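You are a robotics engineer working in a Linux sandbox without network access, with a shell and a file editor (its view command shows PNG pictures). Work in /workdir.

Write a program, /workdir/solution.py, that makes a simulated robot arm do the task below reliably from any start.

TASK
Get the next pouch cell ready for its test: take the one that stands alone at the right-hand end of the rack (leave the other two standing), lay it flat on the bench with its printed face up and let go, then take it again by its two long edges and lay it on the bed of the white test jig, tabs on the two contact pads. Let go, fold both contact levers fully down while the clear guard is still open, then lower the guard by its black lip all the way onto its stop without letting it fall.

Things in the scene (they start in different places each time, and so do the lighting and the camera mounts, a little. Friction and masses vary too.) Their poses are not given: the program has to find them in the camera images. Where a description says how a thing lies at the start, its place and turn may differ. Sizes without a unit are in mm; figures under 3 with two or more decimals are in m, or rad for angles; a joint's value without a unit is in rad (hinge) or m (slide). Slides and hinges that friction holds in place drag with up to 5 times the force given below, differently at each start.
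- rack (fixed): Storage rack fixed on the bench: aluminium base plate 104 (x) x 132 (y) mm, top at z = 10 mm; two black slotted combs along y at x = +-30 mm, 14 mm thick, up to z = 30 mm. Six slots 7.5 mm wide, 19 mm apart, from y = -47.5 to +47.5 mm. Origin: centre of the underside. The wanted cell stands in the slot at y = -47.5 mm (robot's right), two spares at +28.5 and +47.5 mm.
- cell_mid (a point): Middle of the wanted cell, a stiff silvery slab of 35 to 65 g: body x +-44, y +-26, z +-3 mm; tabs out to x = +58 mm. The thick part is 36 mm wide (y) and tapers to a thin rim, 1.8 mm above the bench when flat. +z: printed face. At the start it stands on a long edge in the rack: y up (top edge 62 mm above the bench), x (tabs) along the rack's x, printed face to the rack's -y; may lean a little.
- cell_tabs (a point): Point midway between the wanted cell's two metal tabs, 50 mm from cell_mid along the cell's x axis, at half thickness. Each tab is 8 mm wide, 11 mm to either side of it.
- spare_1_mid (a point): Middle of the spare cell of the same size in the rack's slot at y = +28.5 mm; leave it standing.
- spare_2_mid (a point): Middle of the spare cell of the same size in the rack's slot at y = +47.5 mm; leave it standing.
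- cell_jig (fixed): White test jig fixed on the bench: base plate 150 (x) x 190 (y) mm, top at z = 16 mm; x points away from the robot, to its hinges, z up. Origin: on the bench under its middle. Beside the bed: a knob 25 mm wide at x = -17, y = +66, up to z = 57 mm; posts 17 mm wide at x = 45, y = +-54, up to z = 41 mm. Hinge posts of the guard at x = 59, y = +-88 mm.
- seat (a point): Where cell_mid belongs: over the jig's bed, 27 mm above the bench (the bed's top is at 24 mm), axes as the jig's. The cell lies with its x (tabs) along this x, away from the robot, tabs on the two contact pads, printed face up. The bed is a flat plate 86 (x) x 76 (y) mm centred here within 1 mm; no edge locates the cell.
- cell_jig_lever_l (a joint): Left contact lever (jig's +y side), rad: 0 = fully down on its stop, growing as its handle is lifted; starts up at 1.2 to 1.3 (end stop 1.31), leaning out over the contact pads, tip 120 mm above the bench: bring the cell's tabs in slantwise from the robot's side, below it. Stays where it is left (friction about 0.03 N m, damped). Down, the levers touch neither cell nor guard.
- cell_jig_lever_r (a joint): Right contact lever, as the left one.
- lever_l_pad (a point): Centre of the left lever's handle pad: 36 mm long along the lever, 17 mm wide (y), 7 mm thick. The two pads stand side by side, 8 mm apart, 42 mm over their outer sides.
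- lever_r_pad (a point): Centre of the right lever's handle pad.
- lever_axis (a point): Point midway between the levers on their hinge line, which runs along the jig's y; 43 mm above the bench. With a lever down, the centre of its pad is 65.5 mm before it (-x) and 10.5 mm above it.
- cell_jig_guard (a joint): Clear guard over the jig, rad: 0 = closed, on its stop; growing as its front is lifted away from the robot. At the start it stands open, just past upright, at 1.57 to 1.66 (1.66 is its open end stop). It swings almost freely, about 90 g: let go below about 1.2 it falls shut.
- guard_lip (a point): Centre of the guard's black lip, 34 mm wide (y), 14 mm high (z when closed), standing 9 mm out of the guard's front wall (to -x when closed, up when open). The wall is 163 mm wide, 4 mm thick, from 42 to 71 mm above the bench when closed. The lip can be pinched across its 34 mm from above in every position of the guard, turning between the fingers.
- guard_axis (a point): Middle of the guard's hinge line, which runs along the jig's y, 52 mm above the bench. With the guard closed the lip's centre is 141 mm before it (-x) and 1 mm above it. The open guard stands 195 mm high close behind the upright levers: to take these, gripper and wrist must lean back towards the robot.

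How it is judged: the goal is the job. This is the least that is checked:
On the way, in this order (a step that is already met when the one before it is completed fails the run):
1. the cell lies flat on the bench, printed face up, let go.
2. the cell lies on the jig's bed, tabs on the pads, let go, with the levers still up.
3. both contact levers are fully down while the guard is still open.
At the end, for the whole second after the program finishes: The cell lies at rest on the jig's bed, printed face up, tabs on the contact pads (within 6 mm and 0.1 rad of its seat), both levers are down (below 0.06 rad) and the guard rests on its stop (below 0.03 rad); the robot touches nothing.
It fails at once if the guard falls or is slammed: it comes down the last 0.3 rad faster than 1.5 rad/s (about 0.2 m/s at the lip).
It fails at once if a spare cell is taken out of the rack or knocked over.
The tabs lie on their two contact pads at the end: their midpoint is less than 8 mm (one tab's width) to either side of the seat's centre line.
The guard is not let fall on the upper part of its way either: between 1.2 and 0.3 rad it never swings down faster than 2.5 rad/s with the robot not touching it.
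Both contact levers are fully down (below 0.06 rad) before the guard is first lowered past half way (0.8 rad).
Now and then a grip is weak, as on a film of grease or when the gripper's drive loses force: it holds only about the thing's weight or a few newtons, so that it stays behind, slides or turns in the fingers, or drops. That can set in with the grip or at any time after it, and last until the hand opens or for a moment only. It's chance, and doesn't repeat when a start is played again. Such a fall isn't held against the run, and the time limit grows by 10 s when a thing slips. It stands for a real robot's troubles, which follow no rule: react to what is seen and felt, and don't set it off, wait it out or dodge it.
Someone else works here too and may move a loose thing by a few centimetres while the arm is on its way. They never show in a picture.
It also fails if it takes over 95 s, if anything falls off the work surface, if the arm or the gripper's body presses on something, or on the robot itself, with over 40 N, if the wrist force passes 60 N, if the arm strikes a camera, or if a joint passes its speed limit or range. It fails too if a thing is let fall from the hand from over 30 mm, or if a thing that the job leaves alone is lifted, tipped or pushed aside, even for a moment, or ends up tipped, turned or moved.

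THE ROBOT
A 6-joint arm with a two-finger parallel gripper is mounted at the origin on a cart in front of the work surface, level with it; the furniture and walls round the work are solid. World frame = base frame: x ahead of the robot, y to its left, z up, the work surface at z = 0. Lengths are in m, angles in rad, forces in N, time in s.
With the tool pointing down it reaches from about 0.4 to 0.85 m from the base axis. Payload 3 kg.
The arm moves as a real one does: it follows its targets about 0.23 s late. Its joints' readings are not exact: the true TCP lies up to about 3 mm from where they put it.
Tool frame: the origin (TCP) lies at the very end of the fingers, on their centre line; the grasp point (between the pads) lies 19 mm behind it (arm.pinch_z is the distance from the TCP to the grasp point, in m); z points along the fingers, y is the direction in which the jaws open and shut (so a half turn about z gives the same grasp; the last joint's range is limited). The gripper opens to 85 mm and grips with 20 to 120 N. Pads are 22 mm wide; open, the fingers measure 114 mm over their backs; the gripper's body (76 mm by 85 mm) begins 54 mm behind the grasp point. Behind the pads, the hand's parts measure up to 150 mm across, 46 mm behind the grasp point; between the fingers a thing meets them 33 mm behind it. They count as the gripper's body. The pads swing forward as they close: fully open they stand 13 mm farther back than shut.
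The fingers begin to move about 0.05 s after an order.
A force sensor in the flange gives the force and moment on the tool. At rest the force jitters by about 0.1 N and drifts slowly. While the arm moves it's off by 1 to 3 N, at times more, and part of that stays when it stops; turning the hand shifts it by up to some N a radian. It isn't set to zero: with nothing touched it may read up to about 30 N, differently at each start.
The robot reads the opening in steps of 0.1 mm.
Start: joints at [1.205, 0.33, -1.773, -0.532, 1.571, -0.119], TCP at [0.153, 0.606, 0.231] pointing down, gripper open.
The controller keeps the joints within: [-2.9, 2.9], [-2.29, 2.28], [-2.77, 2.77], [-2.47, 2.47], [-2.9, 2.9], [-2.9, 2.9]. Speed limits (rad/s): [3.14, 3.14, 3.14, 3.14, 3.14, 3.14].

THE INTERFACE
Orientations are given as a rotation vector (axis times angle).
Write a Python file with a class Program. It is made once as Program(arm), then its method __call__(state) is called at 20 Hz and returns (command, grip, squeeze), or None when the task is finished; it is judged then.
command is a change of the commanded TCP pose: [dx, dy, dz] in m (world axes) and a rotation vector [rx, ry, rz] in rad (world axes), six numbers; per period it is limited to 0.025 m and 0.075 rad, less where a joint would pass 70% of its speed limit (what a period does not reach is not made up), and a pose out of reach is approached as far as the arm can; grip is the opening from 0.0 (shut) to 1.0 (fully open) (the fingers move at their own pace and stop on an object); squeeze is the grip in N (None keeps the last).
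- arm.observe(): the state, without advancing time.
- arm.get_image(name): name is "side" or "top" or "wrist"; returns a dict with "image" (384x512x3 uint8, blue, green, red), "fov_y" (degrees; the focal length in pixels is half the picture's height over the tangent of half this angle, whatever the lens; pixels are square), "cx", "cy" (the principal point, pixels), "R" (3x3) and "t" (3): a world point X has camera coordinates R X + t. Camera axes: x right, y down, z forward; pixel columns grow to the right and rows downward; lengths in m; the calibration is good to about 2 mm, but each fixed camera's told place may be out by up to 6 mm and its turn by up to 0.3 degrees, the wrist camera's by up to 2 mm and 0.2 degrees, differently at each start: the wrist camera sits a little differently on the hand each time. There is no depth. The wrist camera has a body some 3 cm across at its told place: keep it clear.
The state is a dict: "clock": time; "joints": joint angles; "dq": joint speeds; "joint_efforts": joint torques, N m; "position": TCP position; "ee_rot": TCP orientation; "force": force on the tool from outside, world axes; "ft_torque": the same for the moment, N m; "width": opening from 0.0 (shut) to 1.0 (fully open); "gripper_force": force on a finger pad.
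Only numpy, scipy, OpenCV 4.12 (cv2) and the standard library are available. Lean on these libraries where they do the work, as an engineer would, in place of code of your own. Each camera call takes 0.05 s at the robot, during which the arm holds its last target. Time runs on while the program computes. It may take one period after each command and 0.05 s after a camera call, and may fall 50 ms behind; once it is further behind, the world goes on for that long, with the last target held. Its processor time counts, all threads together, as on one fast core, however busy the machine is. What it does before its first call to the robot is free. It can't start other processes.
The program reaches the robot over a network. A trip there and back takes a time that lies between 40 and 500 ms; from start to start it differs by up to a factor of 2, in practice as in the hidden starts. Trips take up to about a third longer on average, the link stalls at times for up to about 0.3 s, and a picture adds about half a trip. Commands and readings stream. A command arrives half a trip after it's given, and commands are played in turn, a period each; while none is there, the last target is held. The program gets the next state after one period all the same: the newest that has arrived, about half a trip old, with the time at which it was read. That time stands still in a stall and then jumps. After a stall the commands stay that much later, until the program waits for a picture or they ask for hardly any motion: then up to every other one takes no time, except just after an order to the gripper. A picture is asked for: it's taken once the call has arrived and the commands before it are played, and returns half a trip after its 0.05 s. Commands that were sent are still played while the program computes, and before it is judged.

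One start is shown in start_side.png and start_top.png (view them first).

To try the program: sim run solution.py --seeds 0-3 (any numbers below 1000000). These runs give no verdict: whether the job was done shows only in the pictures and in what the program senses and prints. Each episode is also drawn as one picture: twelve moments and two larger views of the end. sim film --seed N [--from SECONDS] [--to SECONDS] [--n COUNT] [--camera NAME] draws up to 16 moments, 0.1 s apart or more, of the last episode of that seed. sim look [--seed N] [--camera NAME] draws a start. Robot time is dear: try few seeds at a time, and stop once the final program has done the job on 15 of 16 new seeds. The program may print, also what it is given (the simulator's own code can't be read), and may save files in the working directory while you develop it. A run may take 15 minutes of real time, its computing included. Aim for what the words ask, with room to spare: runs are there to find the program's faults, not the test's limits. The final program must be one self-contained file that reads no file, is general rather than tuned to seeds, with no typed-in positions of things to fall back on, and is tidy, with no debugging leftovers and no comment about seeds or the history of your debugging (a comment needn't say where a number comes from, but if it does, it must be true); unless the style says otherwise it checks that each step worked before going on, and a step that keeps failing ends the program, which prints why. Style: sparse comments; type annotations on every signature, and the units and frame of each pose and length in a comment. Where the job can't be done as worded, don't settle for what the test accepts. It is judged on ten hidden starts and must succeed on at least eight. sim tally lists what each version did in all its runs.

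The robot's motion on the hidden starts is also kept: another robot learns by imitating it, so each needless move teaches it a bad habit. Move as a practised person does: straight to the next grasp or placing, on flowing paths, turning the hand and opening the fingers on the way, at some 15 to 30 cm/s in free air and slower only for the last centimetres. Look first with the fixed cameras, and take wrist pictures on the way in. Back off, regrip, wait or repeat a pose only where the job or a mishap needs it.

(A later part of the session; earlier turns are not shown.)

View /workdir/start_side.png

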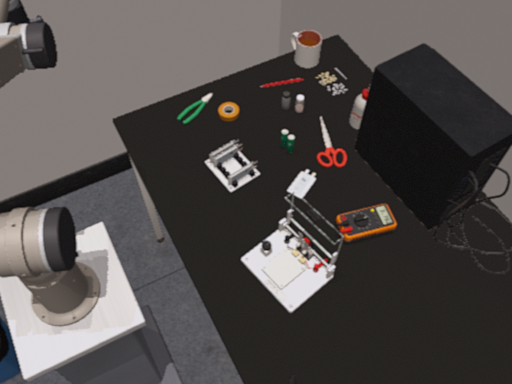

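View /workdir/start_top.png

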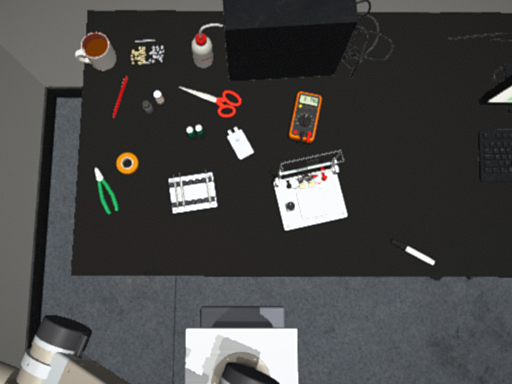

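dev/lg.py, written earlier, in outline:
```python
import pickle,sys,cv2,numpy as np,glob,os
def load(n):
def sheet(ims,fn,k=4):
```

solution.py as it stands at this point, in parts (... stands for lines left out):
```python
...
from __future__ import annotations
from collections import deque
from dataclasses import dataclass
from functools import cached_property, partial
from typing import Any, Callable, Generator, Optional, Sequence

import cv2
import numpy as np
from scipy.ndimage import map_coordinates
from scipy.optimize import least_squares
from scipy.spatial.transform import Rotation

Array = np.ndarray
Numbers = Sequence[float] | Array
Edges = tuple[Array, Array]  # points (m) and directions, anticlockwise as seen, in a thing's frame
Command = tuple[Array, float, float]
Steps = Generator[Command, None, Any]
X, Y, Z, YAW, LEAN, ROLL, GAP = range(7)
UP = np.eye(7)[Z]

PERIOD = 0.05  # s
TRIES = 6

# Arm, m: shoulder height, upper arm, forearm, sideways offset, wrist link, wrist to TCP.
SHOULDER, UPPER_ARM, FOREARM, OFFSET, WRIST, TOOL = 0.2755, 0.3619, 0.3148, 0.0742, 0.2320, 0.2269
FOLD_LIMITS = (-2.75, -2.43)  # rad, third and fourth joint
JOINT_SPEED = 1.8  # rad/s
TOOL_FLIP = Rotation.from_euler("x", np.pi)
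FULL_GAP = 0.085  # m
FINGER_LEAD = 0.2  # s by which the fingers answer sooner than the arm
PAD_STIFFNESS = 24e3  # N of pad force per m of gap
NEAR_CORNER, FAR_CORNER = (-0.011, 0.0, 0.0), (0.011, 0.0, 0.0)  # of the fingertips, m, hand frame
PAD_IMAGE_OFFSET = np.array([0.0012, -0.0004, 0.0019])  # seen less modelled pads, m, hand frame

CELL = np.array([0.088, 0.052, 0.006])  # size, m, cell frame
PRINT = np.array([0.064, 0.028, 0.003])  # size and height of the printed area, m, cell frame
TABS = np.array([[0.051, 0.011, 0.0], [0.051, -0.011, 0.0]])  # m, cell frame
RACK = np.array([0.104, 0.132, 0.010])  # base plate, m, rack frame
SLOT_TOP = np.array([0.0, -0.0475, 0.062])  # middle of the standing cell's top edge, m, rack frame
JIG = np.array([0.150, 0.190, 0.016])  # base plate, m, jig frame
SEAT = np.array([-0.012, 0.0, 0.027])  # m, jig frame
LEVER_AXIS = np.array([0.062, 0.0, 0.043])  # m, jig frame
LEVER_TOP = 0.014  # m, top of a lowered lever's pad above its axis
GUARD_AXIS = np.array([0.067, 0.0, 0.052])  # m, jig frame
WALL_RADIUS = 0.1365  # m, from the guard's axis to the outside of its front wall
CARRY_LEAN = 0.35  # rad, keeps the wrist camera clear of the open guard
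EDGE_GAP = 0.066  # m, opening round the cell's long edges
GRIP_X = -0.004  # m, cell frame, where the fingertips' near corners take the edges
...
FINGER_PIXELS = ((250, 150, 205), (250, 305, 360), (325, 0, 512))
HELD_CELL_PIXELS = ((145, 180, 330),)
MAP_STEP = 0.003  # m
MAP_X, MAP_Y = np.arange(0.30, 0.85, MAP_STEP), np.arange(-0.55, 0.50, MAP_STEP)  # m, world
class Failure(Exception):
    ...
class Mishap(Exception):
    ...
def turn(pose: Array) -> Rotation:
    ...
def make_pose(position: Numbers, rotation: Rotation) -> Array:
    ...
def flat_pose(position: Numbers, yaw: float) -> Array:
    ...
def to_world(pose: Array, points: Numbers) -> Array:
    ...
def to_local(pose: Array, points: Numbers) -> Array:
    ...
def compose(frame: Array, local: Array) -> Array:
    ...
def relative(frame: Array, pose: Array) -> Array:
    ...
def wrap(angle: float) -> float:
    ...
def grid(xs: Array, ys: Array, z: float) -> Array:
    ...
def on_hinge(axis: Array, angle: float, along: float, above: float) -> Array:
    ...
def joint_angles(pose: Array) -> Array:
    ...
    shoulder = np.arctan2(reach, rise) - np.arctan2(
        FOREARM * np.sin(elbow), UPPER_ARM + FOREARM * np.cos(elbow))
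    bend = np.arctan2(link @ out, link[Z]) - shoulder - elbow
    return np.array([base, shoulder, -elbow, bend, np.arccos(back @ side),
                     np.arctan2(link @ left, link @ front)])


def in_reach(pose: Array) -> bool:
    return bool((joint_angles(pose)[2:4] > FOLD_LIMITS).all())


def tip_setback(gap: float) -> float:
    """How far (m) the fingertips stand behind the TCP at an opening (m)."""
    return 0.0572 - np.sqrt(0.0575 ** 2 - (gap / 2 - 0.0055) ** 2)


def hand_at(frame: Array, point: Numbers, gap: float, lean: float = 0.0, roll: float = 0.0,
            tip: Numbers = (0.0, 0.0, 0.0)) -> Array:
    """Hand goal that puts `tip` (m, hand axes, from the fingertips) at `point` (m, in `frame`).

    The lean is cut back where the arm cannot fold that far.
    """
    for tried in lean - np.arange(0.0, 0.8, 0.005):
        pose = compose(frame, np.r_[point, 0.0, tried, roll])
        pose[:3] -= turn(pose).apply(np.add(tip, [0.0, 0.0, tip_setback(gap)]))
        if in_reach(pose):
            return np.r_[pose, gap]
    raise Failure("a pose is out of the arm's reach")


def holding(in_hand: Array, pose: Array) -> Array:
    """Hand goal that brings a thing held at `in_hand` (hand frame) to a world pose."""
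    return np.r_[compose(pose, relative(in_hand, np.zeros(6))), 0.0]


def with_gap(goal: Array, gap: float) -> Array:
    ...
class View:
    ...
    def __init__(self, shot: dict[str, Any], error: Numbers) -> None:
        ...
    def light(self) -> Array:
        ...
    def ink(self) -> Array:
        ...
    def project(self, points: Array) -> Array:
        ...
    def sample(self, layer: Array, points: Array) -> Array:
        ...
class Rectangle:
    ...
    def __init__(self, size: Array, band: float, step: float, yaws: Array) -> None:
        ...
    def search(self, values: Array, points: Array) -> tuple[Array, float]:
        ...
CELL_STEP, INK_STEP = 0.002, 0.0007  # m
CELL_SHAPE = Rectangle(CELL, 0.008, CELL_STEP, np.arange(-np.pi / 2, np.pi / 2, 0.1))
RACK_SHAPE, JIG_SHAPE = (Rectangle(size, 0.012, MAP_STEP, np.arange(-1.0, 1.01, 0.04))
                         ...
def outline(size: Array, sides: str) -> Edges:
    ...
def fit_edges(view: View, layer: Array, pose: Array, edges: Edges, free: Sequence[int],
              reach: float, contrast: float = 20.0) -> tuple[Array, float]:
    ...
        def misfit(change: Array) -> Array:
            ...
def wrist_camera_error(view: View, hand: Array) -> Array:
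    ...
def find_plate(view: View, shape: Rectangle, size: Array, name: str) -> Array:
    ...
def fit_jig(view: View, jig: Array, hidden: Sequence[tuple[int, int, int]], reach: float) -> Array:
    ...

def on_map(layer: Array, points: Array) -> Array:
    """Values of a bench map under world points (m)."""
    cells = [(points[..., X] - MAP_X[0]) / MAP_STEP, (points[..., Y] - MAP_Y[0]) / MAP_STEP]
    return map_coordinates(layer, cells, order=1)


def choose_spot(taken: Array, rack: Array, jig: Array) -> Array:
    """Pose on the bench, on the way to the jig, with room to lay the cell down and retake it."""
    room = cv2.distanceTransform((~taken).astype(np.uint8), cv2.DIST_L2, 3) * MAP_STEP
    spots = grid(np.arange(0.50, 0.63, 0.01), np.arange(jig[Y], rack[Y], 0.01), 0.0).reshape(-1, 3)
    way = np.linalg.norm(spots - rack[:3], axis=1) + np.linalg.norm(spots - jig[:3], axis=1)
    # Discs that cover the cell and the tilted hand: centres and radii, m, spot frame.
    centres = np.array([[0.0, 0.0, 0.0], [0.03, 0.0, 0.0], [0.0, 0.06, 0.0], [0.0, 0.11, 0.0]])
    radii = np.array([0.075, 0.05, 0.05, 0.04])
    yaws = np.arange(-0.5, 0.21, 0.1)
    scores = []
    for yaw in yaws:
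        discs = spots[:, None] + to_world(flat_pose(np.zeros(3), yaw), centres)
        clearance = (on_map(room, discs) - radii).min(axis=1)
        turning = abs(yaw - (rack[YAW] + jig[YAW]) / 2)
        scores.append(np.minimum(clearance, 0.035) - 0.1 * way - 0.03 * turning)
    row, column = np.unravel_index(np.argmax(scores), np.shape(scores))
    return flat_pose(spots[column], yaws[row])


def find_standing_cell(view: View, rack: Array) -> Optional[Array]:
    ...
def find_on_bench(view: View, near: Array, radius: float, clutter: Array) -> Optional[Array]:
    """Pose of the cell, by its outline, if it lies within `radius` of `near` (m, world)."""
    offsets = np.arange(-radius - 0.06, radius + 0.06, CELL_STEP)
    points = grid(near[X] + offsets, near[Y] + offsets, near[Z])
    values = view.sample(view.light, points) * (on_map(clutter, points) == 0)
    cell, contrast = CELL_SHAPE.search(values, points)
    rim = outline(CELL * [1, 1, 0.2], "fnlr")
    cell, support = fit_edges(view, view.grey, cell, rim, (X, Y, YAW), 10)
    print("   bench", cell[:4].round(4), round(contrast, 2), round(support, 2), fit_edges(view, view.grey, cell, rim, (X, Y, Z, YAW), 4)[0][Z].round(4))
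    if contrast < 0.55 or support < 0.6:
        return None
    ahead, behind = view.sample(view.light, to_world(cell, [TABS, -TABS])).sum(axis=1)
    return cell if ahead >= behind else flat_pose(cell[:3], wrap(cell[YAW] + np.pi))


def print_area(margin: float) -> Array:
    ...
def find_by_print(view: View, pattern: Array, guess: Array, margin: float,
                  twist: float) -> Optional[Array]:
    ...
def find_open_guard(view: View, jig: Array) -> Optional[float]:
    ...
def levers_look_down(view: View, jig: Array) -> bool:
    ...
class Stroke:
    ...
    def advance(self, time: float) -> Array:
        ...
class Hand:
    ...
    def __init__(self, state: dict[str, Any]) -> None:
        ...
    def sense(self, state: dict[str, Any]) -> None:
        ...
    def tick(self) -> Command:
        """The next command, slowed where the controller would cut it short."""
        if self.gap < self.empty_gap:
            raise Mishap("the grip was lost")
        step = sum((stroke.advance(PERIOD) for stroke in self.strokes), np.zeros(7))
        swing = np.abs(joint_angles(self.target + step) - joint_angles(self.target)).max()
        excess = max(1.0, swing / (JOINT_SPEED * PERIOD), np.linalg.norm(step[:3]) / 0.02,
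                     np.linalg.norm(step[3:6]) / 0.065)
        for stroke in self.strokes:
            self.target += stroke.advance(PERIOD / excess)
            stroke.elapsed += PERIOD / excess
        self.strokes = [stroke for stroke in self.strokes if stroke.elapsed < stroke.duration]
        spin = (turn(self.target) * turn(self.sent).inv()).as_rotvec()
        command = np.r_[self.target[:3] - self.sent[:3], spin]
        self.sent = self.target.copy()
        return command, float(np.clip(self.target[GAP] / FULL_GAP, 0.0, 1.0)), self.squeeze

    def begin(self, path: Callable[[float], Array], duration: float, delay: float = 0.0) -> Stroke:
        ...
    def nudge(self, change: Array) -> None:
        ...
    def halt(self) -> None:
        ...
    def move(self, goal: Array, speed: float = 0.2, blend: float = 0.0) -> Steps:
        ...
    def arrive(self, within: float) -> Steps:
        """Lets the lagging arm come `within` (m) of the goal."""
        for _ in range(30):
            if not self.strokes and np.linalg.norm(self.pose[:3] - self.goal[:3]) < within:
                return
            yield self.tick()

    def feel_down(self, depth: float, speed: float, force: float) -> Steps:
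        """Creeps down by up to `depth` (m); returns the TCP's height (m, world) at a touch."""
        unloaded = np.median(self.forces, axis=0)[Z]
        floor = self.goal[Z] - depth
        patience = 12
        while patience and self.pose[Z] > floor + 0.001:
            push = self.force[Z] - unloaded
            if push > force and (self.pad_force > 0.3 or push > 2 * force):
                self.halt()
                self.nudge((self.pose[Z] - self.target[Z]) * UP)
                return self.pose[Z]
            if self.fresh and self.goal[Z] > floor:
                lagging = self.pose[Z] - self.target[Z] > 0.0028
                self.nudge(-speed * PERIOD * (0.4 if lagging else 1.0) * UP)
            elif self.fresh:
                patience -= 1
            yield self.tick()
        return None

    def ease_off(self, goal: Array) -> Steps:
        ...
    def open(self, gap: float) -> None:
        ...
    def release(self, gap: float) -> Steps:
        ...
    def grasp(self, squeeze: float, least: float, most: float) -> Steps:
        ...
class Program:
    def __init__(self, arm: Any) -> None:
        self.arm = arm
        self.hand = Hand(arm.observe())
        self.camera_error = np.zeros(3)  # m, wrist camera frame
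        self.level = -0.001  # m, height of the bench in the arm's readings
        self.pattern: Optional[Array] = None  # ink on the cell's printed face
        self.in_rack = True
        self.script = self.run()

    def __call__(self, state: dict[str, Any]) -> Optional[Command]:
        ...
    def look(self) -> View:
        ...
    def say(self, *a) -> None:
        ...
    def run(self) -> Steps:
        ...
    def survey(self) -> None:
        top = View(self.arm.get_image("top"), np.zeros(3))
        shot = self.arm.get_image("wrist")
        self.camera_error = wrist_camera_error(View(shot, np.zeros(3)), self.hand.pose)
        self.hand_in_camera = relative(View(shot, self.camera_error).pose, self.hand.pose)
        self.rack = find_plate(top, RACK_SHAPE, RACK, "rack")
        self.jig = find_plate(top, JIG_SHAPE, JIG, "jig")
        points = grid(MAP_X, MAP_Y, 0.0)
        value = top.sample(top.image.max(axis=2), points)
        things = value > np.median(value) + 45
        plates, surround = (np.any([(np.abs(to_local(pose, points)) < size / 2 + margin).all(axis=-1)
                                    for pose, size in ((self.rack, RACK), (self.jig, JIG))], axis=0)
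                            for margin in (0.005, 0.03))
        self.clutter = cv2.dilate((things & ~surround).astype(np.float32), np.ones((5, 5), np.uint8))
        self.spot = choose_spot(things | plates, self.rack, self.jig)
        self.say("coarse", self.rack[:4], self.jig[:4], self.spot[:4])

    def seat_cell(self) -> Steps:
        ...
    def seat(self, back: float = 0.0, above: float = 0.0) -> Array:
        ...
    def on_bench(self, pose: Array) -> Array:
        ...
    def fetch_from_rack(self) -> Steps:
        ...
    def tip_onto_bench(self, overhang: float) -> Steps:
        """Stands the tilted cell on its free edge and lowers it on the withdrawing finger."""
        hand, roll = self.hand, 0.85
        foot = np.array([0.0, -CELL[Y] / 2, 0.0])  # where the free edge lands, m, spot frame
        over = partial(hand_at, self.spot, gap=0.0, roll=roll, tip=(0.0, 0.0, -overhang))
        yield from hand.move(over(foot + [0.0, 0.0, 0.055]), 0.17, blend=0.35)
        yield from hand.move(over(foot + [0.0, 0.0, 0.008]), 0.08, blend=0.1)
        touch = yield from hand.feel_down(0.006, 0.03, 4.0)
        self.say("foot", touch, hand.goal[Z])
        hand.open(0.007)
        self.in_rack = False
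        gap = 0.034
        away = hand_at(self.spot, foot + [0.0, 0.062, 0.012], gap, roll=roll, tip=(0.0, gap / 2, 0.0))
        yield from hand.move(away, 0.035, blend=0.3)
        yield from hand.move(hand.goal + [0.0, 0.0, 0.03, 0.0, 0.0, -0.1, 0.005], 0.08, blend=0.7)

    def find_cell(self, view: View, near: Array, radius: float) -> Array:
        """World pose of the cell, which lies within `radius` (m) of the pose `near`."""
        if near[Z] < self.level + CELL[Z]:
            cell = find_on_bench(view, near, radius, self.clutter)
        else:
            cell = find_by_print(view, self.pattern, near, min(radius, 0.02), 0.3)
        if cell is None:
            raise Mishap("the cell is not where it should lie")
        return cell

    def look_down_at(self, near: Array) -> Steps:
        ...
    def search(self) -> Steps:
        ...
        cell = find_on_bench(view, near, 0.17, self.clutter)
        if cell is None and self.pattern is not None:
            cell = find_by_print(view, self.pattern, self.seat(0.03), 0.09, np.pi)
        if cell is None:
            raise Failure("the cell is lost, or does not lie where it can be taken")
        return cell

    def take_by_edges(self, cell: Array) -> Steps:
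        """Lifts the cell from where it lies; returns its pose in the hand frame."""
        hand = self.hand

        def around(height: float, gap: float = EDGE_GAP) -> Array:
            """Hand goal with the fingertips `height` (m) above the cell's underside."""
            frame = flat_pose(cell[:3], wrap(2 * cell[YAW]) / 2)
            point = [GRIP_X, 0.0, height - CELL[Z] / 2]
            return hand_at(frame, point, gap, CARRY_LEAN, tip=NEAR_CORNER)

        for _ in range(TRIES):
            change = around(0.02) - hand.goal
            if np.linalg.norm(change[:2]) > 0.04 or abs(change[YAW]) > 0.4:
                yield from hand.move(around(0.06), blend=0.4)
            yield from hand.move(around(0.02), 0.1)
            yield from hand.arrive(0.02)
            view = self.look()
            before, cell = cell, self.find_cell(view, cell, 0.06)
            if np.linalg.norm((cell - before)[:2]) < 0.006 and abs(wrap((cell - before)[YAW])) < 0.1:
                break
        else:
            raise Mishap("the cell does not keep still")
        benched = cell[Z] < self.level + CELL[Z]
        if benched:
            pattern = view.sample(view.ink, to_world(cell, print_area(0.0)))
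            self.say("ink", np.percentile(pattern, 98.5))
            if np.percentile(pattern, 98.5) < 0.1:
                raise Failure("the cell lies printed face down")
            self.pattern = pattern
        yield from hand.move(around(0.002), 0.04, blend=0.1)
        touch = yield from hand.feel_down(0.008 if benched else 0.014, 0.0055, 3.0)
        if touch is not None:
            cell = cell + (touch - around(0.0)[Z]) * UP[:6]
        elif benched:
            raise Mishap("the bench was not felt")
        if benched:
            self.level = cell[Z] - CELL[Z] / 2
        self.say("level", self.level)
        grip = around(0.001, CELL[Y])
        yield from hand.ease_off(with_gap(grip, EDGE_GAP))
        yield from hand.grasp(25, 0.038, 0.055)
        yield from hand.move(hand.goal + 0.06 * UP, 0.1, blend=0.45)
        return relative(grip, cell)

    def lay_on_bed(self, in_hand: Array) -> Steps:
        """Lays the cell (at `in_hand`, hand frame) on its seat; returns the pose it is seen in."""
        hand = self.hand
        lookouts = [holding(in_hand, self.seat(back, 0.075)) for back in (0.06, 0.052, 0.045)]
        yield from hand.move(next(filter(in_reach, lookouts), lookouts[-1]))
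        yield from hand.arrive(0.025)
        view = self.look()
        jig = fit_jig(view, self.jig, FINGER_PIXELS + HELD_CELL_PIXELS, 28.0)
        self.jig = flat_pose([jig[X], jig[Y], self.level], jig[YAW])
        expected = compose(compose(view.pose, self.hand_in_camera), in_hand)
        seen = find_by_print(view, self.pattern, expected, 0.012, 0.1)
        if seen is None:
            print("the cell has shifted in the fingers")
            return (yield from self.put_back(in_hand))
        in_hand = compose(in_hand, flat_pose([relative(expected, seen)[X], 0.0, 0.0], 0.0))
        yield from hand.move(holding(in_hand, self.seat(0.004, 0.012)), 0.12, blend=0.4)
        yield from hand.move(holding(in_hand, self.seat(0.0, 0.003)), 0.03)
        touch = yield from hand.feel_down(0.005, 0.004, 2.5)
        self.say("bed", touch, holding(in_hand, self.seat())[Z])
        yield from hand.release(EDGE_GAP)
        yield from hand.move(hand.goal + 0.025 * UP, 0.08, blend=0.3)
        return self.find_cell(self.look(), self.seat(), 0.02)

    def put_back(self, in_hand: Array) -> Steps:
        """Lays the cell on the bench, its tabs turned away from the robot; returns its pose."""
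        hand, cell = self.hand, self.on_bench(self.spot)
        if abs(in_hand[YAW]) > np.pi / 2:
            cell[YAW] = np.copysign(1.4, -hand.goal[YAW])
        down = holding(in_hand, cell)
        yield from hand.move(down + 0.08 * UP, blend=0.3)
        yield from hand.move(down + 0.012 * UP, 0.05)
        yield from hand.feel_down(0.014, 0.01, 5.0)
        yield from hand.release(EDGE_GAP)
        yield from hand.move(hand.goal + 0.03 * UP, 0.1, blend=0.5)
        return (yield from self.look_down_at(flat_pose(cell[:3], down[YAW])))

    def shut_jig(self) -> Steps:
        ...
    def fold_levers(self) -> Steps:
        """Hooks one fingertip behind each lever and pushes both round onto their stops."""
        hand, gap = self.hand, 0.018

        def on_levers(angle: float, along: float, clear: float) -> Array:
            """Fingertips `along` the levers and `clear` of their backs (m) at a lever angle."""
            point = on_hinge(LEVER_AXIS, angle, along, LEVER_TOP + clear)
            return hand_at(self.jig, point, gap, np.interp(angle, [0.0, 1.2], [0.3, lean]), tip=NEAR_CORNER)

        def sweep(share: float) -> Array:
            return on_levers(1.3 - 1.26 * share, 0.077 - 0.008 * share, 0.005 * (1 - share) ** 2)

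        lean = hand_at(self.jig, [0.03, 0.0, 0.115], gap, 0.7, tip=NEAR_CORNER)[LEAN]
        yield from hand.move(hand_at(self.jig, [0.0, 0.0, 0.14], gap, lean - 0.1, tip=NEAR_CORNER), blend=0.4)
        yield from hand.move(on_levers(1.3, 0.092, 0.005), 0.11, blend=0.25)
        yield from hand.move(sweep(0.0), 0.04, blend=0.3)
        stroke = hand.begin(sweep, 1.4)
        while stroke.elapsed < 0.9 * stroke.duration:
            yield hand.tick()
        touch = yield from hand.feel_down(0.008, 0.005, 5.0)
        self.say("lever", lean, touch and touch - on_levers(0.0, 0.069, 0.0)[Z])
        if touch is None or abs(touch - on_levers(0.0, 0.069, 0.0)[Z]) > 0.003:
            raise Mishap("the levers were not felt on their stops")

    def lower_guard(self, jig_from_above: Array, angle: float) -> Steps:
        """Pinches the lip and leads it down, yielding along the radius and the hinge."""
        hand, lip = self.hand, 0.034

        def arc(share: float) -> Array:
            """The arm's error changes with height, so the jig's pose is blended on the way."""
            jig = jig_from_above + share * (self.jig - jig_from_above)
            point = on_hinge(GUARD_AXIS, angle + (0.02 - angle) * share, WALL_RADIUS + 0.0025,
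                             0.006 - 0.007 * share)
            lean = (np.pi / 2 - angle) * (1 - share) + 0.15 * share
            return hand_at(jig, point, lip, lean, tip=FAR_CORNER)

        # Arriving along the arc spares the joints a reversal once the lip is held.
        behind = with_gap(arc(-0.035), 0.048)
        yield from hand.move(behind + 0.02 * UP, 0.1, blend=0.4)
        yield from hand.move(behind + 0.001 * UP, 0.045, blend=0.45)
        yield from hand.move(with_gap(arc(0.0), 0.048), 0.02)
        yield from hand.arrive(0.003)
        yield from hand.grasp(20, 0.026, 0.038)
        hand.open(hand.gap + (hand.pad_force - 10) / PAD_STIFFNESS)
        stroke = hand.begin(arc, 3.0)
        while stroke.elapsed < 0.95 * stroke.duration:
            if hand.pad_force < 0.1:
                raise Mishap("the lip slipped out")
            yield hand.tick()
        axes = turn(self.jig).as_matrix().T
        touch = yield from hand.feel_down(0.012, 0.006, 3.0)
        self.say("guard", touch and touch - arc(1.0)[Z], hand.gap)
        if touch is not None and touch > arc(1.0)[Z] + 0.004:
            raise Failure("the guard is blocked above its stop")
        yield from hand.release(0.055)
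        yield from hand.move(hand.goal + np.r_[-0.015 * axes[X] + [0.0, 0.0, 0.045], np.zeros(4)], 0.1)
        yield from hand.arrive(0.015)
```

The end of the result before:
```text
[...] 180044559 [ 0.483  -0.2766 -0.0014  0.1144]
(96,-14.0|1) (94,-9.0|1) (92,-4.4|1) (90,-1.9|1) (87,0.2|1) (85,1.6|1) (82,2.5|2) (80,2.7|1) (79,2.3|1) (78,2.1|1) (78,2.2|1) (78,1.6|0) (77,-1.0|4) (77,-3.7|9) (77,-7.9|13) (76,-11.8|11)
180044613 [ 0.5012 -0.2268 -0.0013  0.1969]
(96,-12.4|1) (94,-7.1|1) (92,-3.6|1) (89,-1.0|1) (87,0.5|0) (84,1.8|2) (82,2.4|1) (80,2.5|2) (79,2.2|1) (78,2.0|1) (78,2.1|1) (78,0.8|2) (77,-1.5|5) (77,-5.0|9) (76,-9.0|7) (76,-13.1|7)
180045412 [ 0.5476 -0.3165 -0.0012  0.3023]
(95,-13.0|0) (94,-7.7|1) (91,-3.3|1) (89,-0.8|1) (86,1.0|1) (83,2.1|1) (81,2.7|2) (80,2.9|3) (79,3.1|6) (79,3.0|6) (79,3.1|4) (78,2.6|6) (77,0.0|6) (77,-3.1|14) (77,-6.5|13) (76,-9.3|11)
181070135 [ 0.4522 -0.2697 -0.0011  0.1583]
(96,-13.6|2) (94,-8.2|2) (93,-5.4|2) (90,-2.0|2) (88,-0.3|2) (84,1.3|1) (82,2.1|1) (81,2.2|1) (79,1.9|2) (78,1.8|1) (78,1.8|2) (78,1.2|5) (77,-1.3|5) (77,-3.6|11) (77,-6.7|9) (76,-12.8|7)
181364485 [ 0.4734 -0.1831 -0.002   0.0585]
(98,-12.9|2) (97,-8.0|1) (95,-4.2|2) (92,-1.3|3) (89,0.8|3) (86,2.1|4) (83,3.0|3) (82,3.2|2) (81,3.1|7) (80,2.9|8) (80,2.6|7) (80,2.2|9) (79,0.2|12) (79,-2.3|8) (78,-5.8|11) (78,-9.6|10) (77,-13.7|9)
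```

```bash
cd /workdir; python3 - <<'E'
exec(open('dev/ed.py').read())
rep("NEAR_CORNER, FAR_CORNER = (-0.011, 0.0, 0.0), (0.011, 0.0, 0.0)  # of the fingertips, m, hand frame","NEAR_CORNER, FAR_CORNER = (-0.011, 0.0, 0.001), (0.011, 0.0, 0.0)  # of the fingertips, m, hand frame")
rep("self.level = -0.001","self.level = 0.0")
cut("    cell, support = fit_edges(view, view.grey, cell, rim, (X, Y, YAW), 10)","    if contrast < 0.55",'''    cell, support = fit_edges(view, view.grey, cell, rim, (X, Y, Z, YAW), 10)
    print("   bench", cell[:4].round(4), round(contrast, 2), round(support, 2))
''')
rep("if contrast < 0.55 or support < 0.6:","if contrast < 0.55 or support < 0.6 or abs(cell[Z] - near[Z]) > 0.006:")
rep("if near[Z] < self.level + CELL[Z]:\n            cell = find_on_bench(view, near,","if near[Z] < JIG[Z]:\n            cell = find_on_bench(view, self.on_bench(near),")
rep("benched = cell[Z] < self.level + CELL[Z]","benched = cell[Z] < JIG[Z]")
rep("around(0.002), 0.04, blend=0.1)\n        touch = yield from hand.feel_down(0.008 if","around(0.0025), 0.04, blend=0.1)\n        touch = yield from hand.feel_down(0.008 if")
rep("return relative(grip, cell)","return in_hand")
rep("        yield from hand.grasp(25, 0.038, 0.055)\n","        yield from hand.grasp(25, 0.038, 0.055)\n        in_hand = relative(grip + (hand.pose[Z] - grip[Z]) * UP, cell)\n")
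rep("self.seat(0.0, 0.003)), 0.03)\n        touch = yield from hand.feel_down(0.005, 0.004, 2.5)","self.seat(0.0, 0.003)), 0.03)\n        touch = yield from hand.feel_down(0.005, 0.005, 2.5)")
# reach
rep('''        spin = (turn(self.target) * turn(self.sent).inv()).as_rotvec()
        command = np.r_[self.target[:3] - self.sent[:3], spin]
        self.sent = self.target.copy()
''','''        before, self.sent = self.sent, reachable(self.target)
        spin = (turn(self.sent) * turn(before).inv()).as_rotvec()
        command = np.r_[self.sent[:3] - before[:3], spin]
''')
rep("swing = np.abs(joint_angles(self.target + step) - joint_angles(self.target)).max()","swing = np.abs(joint_angles(reachable(self.target + step)) - joint_angles(self.sent)).max()")
cut("def in_reach","def tip_setback",'''def reachable(goal: Array, pivot: Numbers = (0.0, 0.0, 0.0)) -> Array:
    """The hand goal, leant less about `pivot` (m, hand frame) if the arm cannot fold so far."""
    def upright(amount: float) -> Array:
        turned = goal - amount * np.eye(7)[LEAN]
        turned[:3] += to_world(goal, pivot) - to_world(turned, pivot)
        return turned

    def room(amount: float) -> float:
        return (joint_angles(upright(amount))[2:4] - FOLD_LIMITS).min()

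    if room(0.0) >= 0:
        return goal.copy()
    if room(0.6) < 0:
        raise Failure("a pose is out of the arm's reach")
    return upright(brentq(room, 0.0, 0.6, xtol=1e-4))


''')
rep("import least_squares","import brentq, least_squares")
cut('''    """Hand goal that puts `tip`''',"def holding",'''    """Hand goal that puts `tip` (m, hand axes, from the fingertips) at `point` (m, in `frame`)."""
    pivot = np.add(tip, [0.0, 0.0, tip_setback(gap)])
    goal = np.r_[compose(frame, np.r_[point, 0.0, lean, roll]), gap]
    goal[:3] -= turn(goal).apply(pivot)
    return reachable(goal, pivot)


''')
rep("(-2.75, -2.43)","(-2.75, -2.45)")
cut("        lookouts = [","        yield from hand.arrive(0.025)","        yield from self.skirt_guard(holding(in_hand, self.seat(0.055, 0.07)))\n")
rep("    def take_by_edges",'''    def skirt_guard(self, goal: Array, blend: float = 0.0) -> Steps:
        """Goes to a hand goal, round the side of the open guard if that is in the way."""
        hand, front, side = self.hand, -0.025, 0.16  # m, jig frame
        inner, outer = sorted(to_local(self.jig, [hand.goal[:3], goal[:3]]), key=side_offset)
        if abs(inner[Y]) < side and outer[X] > 0.0:
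            via = (hand.goal + goal) / 2
            via[:3] = to_world(self.jig, [front, outer[Y], max(inner[Z], 0.085)])
            yield from hand.move(via, 0.17, blend=0.55)
        yield from hand.move(goal, blend=blend)

    def take_by_edges''')
rep("        inner, outer = sorted(to_local(self.jig, [hand.goal[:3], goal[:3]]), key=side_offset)\n","        ends = to_local(self.jig, [hand.goal[:3], goal[:3]])\n        inner, outer = ends[np.abs(ends[:, Y]).argsort()]\n")
rep("yield from hand.move(around(0.06), blend=0.4)","yield from self.skirt_guard(around(0.06), blend=0.4)")
rep("yield from hand.move(down + 0.08 * UP, blend=0.3)","yield from self.skirt_guard(down + 0.08 * UP, blend=0.3)")
rep("for pose, size in ((self.rack, RACK), (self.jig, JIG))], axis=0)","for pose, size in ((self.rack, RACK), (self.jig, JIG), (guard, JIG * [0.5, 1.1, 1]))], axis=0)")
rep("        plates, surround =","        guard = compose(self.jig, flat_pose([0.08, 0.0, 0.0], 0.0))\n        plates, surround =")
# levers
cut("            return on_levers(1.3 - 1.26","        while stroke.elapsed < 0.9 *",'''            return on_levers(1.3 - 1.26 * share, 0.075 - 0.006 * share ** 2, 0.008 * (1 - share) ** 3)

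        lean = hand_at(self.jig, [0.04, 0.0, 0.115], gap, 0.7, tip=NEAR_CORNER)[LEAN]
        yield from hand.move(hand_at(self.jig, [0.0, 0.0, 0.142], gap, lean - 0.1, tip=NEAR_CORNER), blend=0.4)
        yield from hand.move(on_levers(1.3, 0.094, 0.005), 0.11, blend=0.15)
        yield from hand.move(sweep(0.0), 0.045)
        yield from hand.arrive(0.005)
        stroke = hand.begin(sweep, 1.4)
''')
rep("def feel_down(self, depth: float, speed: float, force: float)","def feel_down(self, depth: float, speed: float, force: float, lead: float = 0.0028)")
rep("self.target[Z] > 0.0028","self.target[Z] > lead")
rep("hand.feel_down(0.012, 0.006, 3.0)","hand.feel_down(0.012, 0.009, 3.0, lead=0.007)")
rep("hand.feel_down(0.006, 0.03, 4.0)","hand.feel_down(0.006, 0.015, 4.0, lead=1.0)")
save()
E
cat > dev/dry.py <<'E'
"""Kinematic dry run with ideal vision: clearances and joint ranges over many layouts."""
import sys,io,contextlib; sys.path.insert(0,'dev')
from lg import *
import solution as m
from solution import *
def box(lo,hi,n=(3,3,3)): return np.stack(np.meshgrid(*[np.linspace(a,b,k) for a,b,k in zip(lo,hi,n)],indexing='ij'),-1).reshape(-1,3)
def parts(gap):
    h=gap/2;b=tip_setback(gap);w=.0635+.0115*min(gap/.07,1);kz=.08-.015*gap/.085
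    two=lambda P:np.vstack([P,P*[1,-1,1]])
    return dict(pad=two(box([-.011,h,b],[.011,h+.0075,b+.037],(3,2,5))),link=two(box([-.0195,max(h-.004,.005),b+.033],[.0195,h+.012,.075],(2,3,6))),
      knuckle=two(np.vstack([box([-.0135,y,z],[.0135,y,z],(2,1,1)) for y,z in np.linspace([h+.0145,b+.04],[w,kz],5)])),body=box([-.038,-.0425,.073],[.038,.0425,.27],(3,5,16)),cam=box([.0685,-.015,.128],[.0985,.015,.158]))
def dist(P,lo,hi): return np.linalg.norm(np.maximum(np.maximum(lo-P,P-hi),0),axis=1).min()
def run(rack,jig):
    rack=flat_pose([*rack[:2],0],rack[2]);jig=flat_pose([*jig[:2],0],jig[2])
    p=Program.__new__(Program);st=dict(clock=0,position=[.153,.606,.231],ee_rot=[2.4775,1.9307,0],width=1,gripper_force=0,force=[0,0,0])
    h=p.hand=Hand(st);p.level=0;p.pattern=None;p.in_rack=True;p.rack,p.jig=rack,jig.copy();p.clutter=None;p.say=lambda*a:None;p.hand_in_camera=np.zeros(6)
    pts=grid(MAP_X,MAP_Y,0.);things=np.zeros(pts.shape[:2],bool)
    for c,r in (((.70,.03),.05),((.73,.15),.03),((.63,.37),.035),((.75,-.18),.06)):things|=np.linalg.norm(pts[...,:2]-c,axis=-1)<r
    p.spot=choose_spot(things|m.footprints(rack,jig,.005),rack,jig)
    class V: grey=None;pose=np.zeros(6);ink=None;sample=lambda s,*a:np.ones(3)
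    p.look=lambda:V();m.fit_edges=lambda v,l,pose,*a:(pose,1);m.find_standing_cell=lambda v,r:SLOT_TOP.copy();m.fit_jig=lambda *a:jig.copy();m.find_on_bench=lambda v,n,*a:n.copy()
    m.find_by_print=lambda v,pt,g,*a:g;m.find_open_guard=lambda*a:1.57;m.levers_look_down=lambda*a:True
    ph=['']
    def feel(depth,speed,force,**k):
        h.halt() if not h.strokes else None
        while h.strokes: yield h.tick()
        h.nudge(-.0025*UP)
        for _ in range(6): yield h.tick()
        return h.goal[Z]
    def grasp(sq,lo,hi):
        h.open(0);ph[0]='hold%.0f'%(lo*1e3);yield h.tick()
    h.feel_down=feel;h.grasp=grasp
    def ease(g): yield from h.move(g)
    h.ease_off=ease
    def script():
        yield from p.seat_cell();yield from p.shut_jig()
    hist=[h.sent.copy()]*5;x=h.sent.copy();res={};Q=[];t=0;prev=joint_angles(x);vmax=0
    for cmd in script():
        hist.append(h.sent.copy());x=x+(hist[-6]-x)*.33;t+=.05;q=joint_angles(h.sent);Q.append(q);vmax=max(vmax,abs(q-prev).max()/.05);prev=q
        held=h.goal[GAP]==0;gap={'hold2':.006,'hold38':.05,'hold26':.034}.get(ph[0],0) if held else max(h.sent[GAP],0)
        h.sense(dict(clock=t,position=x[:3],ee_rot=(turn(x)*TOOL_FLIP).as_rotvec(),width=gap/.085,gripper_force=10.*(ph[0]=='hold26'),force=[0,0,0]))
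        P=parts(gap)
        if held and ph[0]=='hold38': P['cell']=to_world(np.array([-.0072,0,.0052,0,-.35,0]),np.vstack([box([-.044,-.026,-.003],[.044,.026,.003],(7,3,2)),box([.058,-.015,0],[.058,.015,0],(1,3,1))]))
        if held and ph[0]=='hold2' and np.linalg.norm(to_local(rack,x[:3])[:2]-SLOT_TOP[:2])>.003: P['cell']=box([-.044,-.002,-.034],[.05,.002,.018],(9,2,3))
        obs=dict(spare=(rack,[-.05,.025,0],[.06,.051,.062]),comb=(rack,[-.037,-.066,0],[.037,.066,.03]),knob=(jig,[-.025,.053,0],[.0,.078,.057]),plate=(jig,[-.075,-.095,0],[.075,.095,.016]),bench=(np.zeros(6),[0,-1,-1],[1,1,0]))
        if ph[0]!='hold26':obs.update(gl=(jig,[.056,.078,0],[.1,.096,.189]),gr=(jig,[.056,-.096,0],[.1,-.078,.189]),wall=(jig,[.057,-.082,.184],[.1,.082,.189]))
        if 'cell' in P: obs['lever']=(jig,[.036,-.021,.06],[.06,.021,.128])
        for k,A in P.items():
            Wd=to_world(x,A)
            for o,(f,lo,hi) in obs.items():
                if (k,o) in(('pad','bench'),('cell','bench'),('pad','plate'),('pad','wall')):continue
                d=dist(to_local(f,Wd),np.array(lo),np.array(hi))
                if d<res.get((k,o),(9,))[0]:res[k,o]=(d,t)
    Q=np.array(Q);return p.spot,res,Q.min(0),Q.max(0),vmax,t
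rng=np.random.default_rng(int(sys.argv[1]))
L=[((.537,.2,-.65),(.438,-.181,0)),((.579,.209,.48),(.423,-.265,.24)),((.5,.2,.7),(.42,-.17,-.05)),((.42,.2,-.7),(.42,-.17,.35)),((.58,.2,.75),(.59,-.17,.35)),((.39,.22,.75),(.59,-.17,-.1)),((.5,.2,0),(.5,-.17,0))]
L+=[((rng.uniform(.39,.59),rng.uniform(.2,.31),rng.uniform(-.8,.8)),(rng.uniform(.42,.59),rng.uniform(-.32,-.17),rng.uniform(-.1,.36))) for _ in range(int(sys.argv[2]))]
for r,j in L:
    try:
        with contextlib.redirect_stdout(io.StringIO()): spot,res,lo,hi,v,t=run(r,j)
    except Failure as f: print(np.round(r,2),np.round(j,2),'FAIL',f);continue
    print(np.round(r,2),np.round(j,2),spot[[0,1,3]].round(2),'q34',lo[2:4].round(2),'v%.2f t%.0f'%(v,t),*['%s/%s %.0f@%.1f'%(*k,d*1e3,tt) for k,(d,tt) in res.items() if d<.0115 and k not in(('cell','plate'),)])
E
python3 - <<'E'
exec(open('/workdir/dev/ed.py').read())
cut("        guard = compose(self.jig","        self.say(\"coarse\"",'''        loose = things & ~footprints(self.rack, self.jig, 0.03)
        self.clutter = cv2.dilate(loose.astype(np.float32), np.ones((5, 5), np.uint8))
        self.spot = choose_spot(things | footprints(self.rack, self.jig, 0.005), self.rack, self.jig)
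''')
rep("def choose_spot",'''def footprints(rack: Array, jig: Array, margin: float) -> Array:
    """Bench map of what lies under the rack, the jig and its open guard, or within `margin` (m)."""
    points = grid(MAP_X, MAP_Y, 0.0)
    guard = compose(jig, flat_pose([0.08, 0.0, 0.0], 0.0))
    return np.any([(np.abs(to_local(pose, points)) < size / 2 + margin).all(axis=-1)
                   for pose, size in ((rack, RACK), (jig, JIG), (guard, JIG * [0.4, 1.1, 1.0]))], axis=0)


def choose_spot''')
save()
E
time python3 dev/dry.py 0 16
```

```text
[ 0.54  0.2  -0.65] [ 0.44 -0.18  0.  ] [ 0.56  0.02 -0.5 ] q34 [-2.75 -2.45] v3.08 t22 link/wall 1@14.4 knuckle/knob 11@13.1 knuckle/wall 7@14.3
[0.58 0.21 0.48] [ 0.42 -0.26  0.24] [ 0.51 -0.01  0.2 ] q34 [-2.75 -2.41] v2.74 t23 link/wall 4@14.7 knuckle/knob 11@13.4 knuckle/wall 9@14.7
[0.5 0.2 0.7] [ 0.42 -0.17 -0.05] [ 0.56  0.02 -0.4 ] q34 [-2.75 -2.45] v3.83 t23 link/wall 0@14.8 knuckle/knob 10@13.6 knuckle/wall 4@15.0
[ 0.42  0.2  -0.7 ] [ 0.42 -0.17  0.35] [ 0.54  0.06 -0.2 ] q34 [-2.75 -2.45] v3.32 t22 link/wall 4@14.4 knuckle/knob 11@13.1 knuckle/gl 10@10.8 knuckle/wall 9@14.4 body/gl 2@11.2 cell/gl 1@11.3
[0.58 0.2  0.75] [ 0.59 -0.17  0.35] [0.5  0.01 0.2 ] q34 [-2.52 -2.3 ] v1.78 t22 link/wall 4@14.0 knuckle/knob 11@12.7 knuckle/wall 9@14.0
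[0.39 0.22 0.75] [ 0.59 -0.17 -0.1 ] [0.57 0.12 0.2 ] q34 [-2.48 -2.11] v1.81 t22 link/wall 4@13.8 knuckle/knob 11@12.5 knuckle/wall 9@13.8
[0.5 0.2 0. ] [ 0.5  -0.17  0.  ] [ 0.56  0.03 -0.5 ] q34 [-2.66 -2.34] v1.83 t22 link/wall 4@14.1 knuckle/knob 11@12.8 knuckle/wall 9@14.1
[ 0.52  0.23 -0.73] [ 0.42 -0.2   0.32] [ 0.54  0.03 -0.5 ] q34 [-2.75 -2.45] v2.78 t22 link/wall 4@14.4 knuckle/knob 11@13.1 knuckle/wall 9@14.4 cell/gl 6@11.3
[0.51 0.28 0.07] [ 0.58 -0.2  -0.1 ] [ 0.53  0.02 -0.  ] q34 [-2.42 -2.2 ] v1.81 t22 link/wall 4@13.6 knuckle/knob 11@12.3 knuckle/wall 9@13.6
[0.56 0.2  0.37] [ 0.45 -0.19  0.15] [0.5  0.02 0.2 ] q34 [-2.75 -2.43] v2.62 t22 link/wall 4@14.4 knuckle/knob 11@13.1 knuckle/wall 9@14.4
[ 0.45  0.25 -0.75] [ 0.44 -0.22  0.2 ] [ 0.5   0.03 -0.3 ] q34 [-2.75 -2.45] v3.04 t22 link/wall 4@14.5 knuckle/knob 11@13.2 knuckle/wall 9@14.5
[0.51 0.24 0.8 ] [ 0.59 -0.22  0.2 ] [ 0.51 -0.02  0.2 ] q34 [-2.49 -2.24] v1.80 t22 link/wall 4@13.7 knuckle/knob 11@12.4 knuckle/wall 9@13.7
[ 0.53  0.24 -0.58] [ 0.54 -0.24  0.04] [ 0.54 -0.02 -0.3 ] q34 [-2.52 -2.15] v1.81 t22 link/wall 4@13.9 knuckle/knob 11@12.6 knuckle/wall 9@13.9
[0.49 0.3  0.69] [ 0.48 -0.23  0.05] [0.5  0.03 0.2 ] q34 [-2.74 -2.35] v1.81 t22 link/wall 4@13.9 knuckle/knob 11@12.6 knuckle/wall 9@13.9
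[ 0.51  0.24 -0.17] [ 0.57 -0.29  0.19] [ 0.54 -0.04 -0.  ] q34 [-2.54 -2.15] v1.73 t22 link/wall 4@14.1 knuckle/knob 11@12.8 knuckle/wall 9@14.1
[0.41 0.29 0.46] [ 0.46 -0.19 -0.07] [0.5  0.03 0.2 ] q34 [-2.75 -2.39] v1.84 t22 link/wall 2@13.5 knuckle/knob 11@12.2 knuckle/wall 8@13.5
[ 0.46  0.22 -0.08] [ 0.56 -0.29 -0.08] [ 0.51 -0.06 -0.1 ] q34 [-2.47 -2.27] v1.81 t22 link/wall 4@13.7 knuckle/knob 11@12.4 knuckle/wall 9@13.7
[ 0.47  0.22 -0.65] [ 0.52 -0.28  0.21] [ 0.5  -0.06 -0.2 ] q34 [-2.68 -2.32] v1.80 t22 link/wall 4@13.9 knuckle/knob 11@12.6 knuckle/wall 9@13.9
[ 0.43  0.3  -0.22] [ 0.44 -0.23  0.33] [0.5  0.03 0.1 ] q34 [-2.75 -2.45] v2.54 t22 link/wall 4@14.1 knuckle/knob 11@12.8 knuckle/wall 9@14.1
[ 0.48  0.31 -0.  ] [ 0.49 -0.23  0.36] [0.5  0.01 0.2 ] q34 [-2.75 -2.38] v2.27 t22 link/wall 4@14.0 knuckle/knob 11@12.7 knuckle/wall 9@14.0
[0.58 0.25 0.41] [ 0.5  -0.24  0.26] [ 0.53 -0.    0.2 ] q34 [-2.75 -2.27] v1.80 t22 link/wall 4@14.3 knuckle/knob 11@13.0 knuckle/wall 9@14.3
[0.47 0.28 0.34] [ 0.58 -0.3   0.24] [ 0.53 -0.03  0.2 ] q34 [-2.57 -2.15] v1.64 t22 link/wall 4@14.1 knuckle/knob 11@12.8 knuckle/wall 9@14.1
[ 0.58  0.31 -0.78] [ 0.57 -0.17  0.34] [ 0.52  0.04 -0.2 ] q34 [-2.62 -2.23] v1.81 t22 link/wall 4@14.1 knuckle/knob 11@12.8 knuckle/wall 9@14.1

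real	0m51.601s
user	0m51.599s
sys	0m0.268s
```

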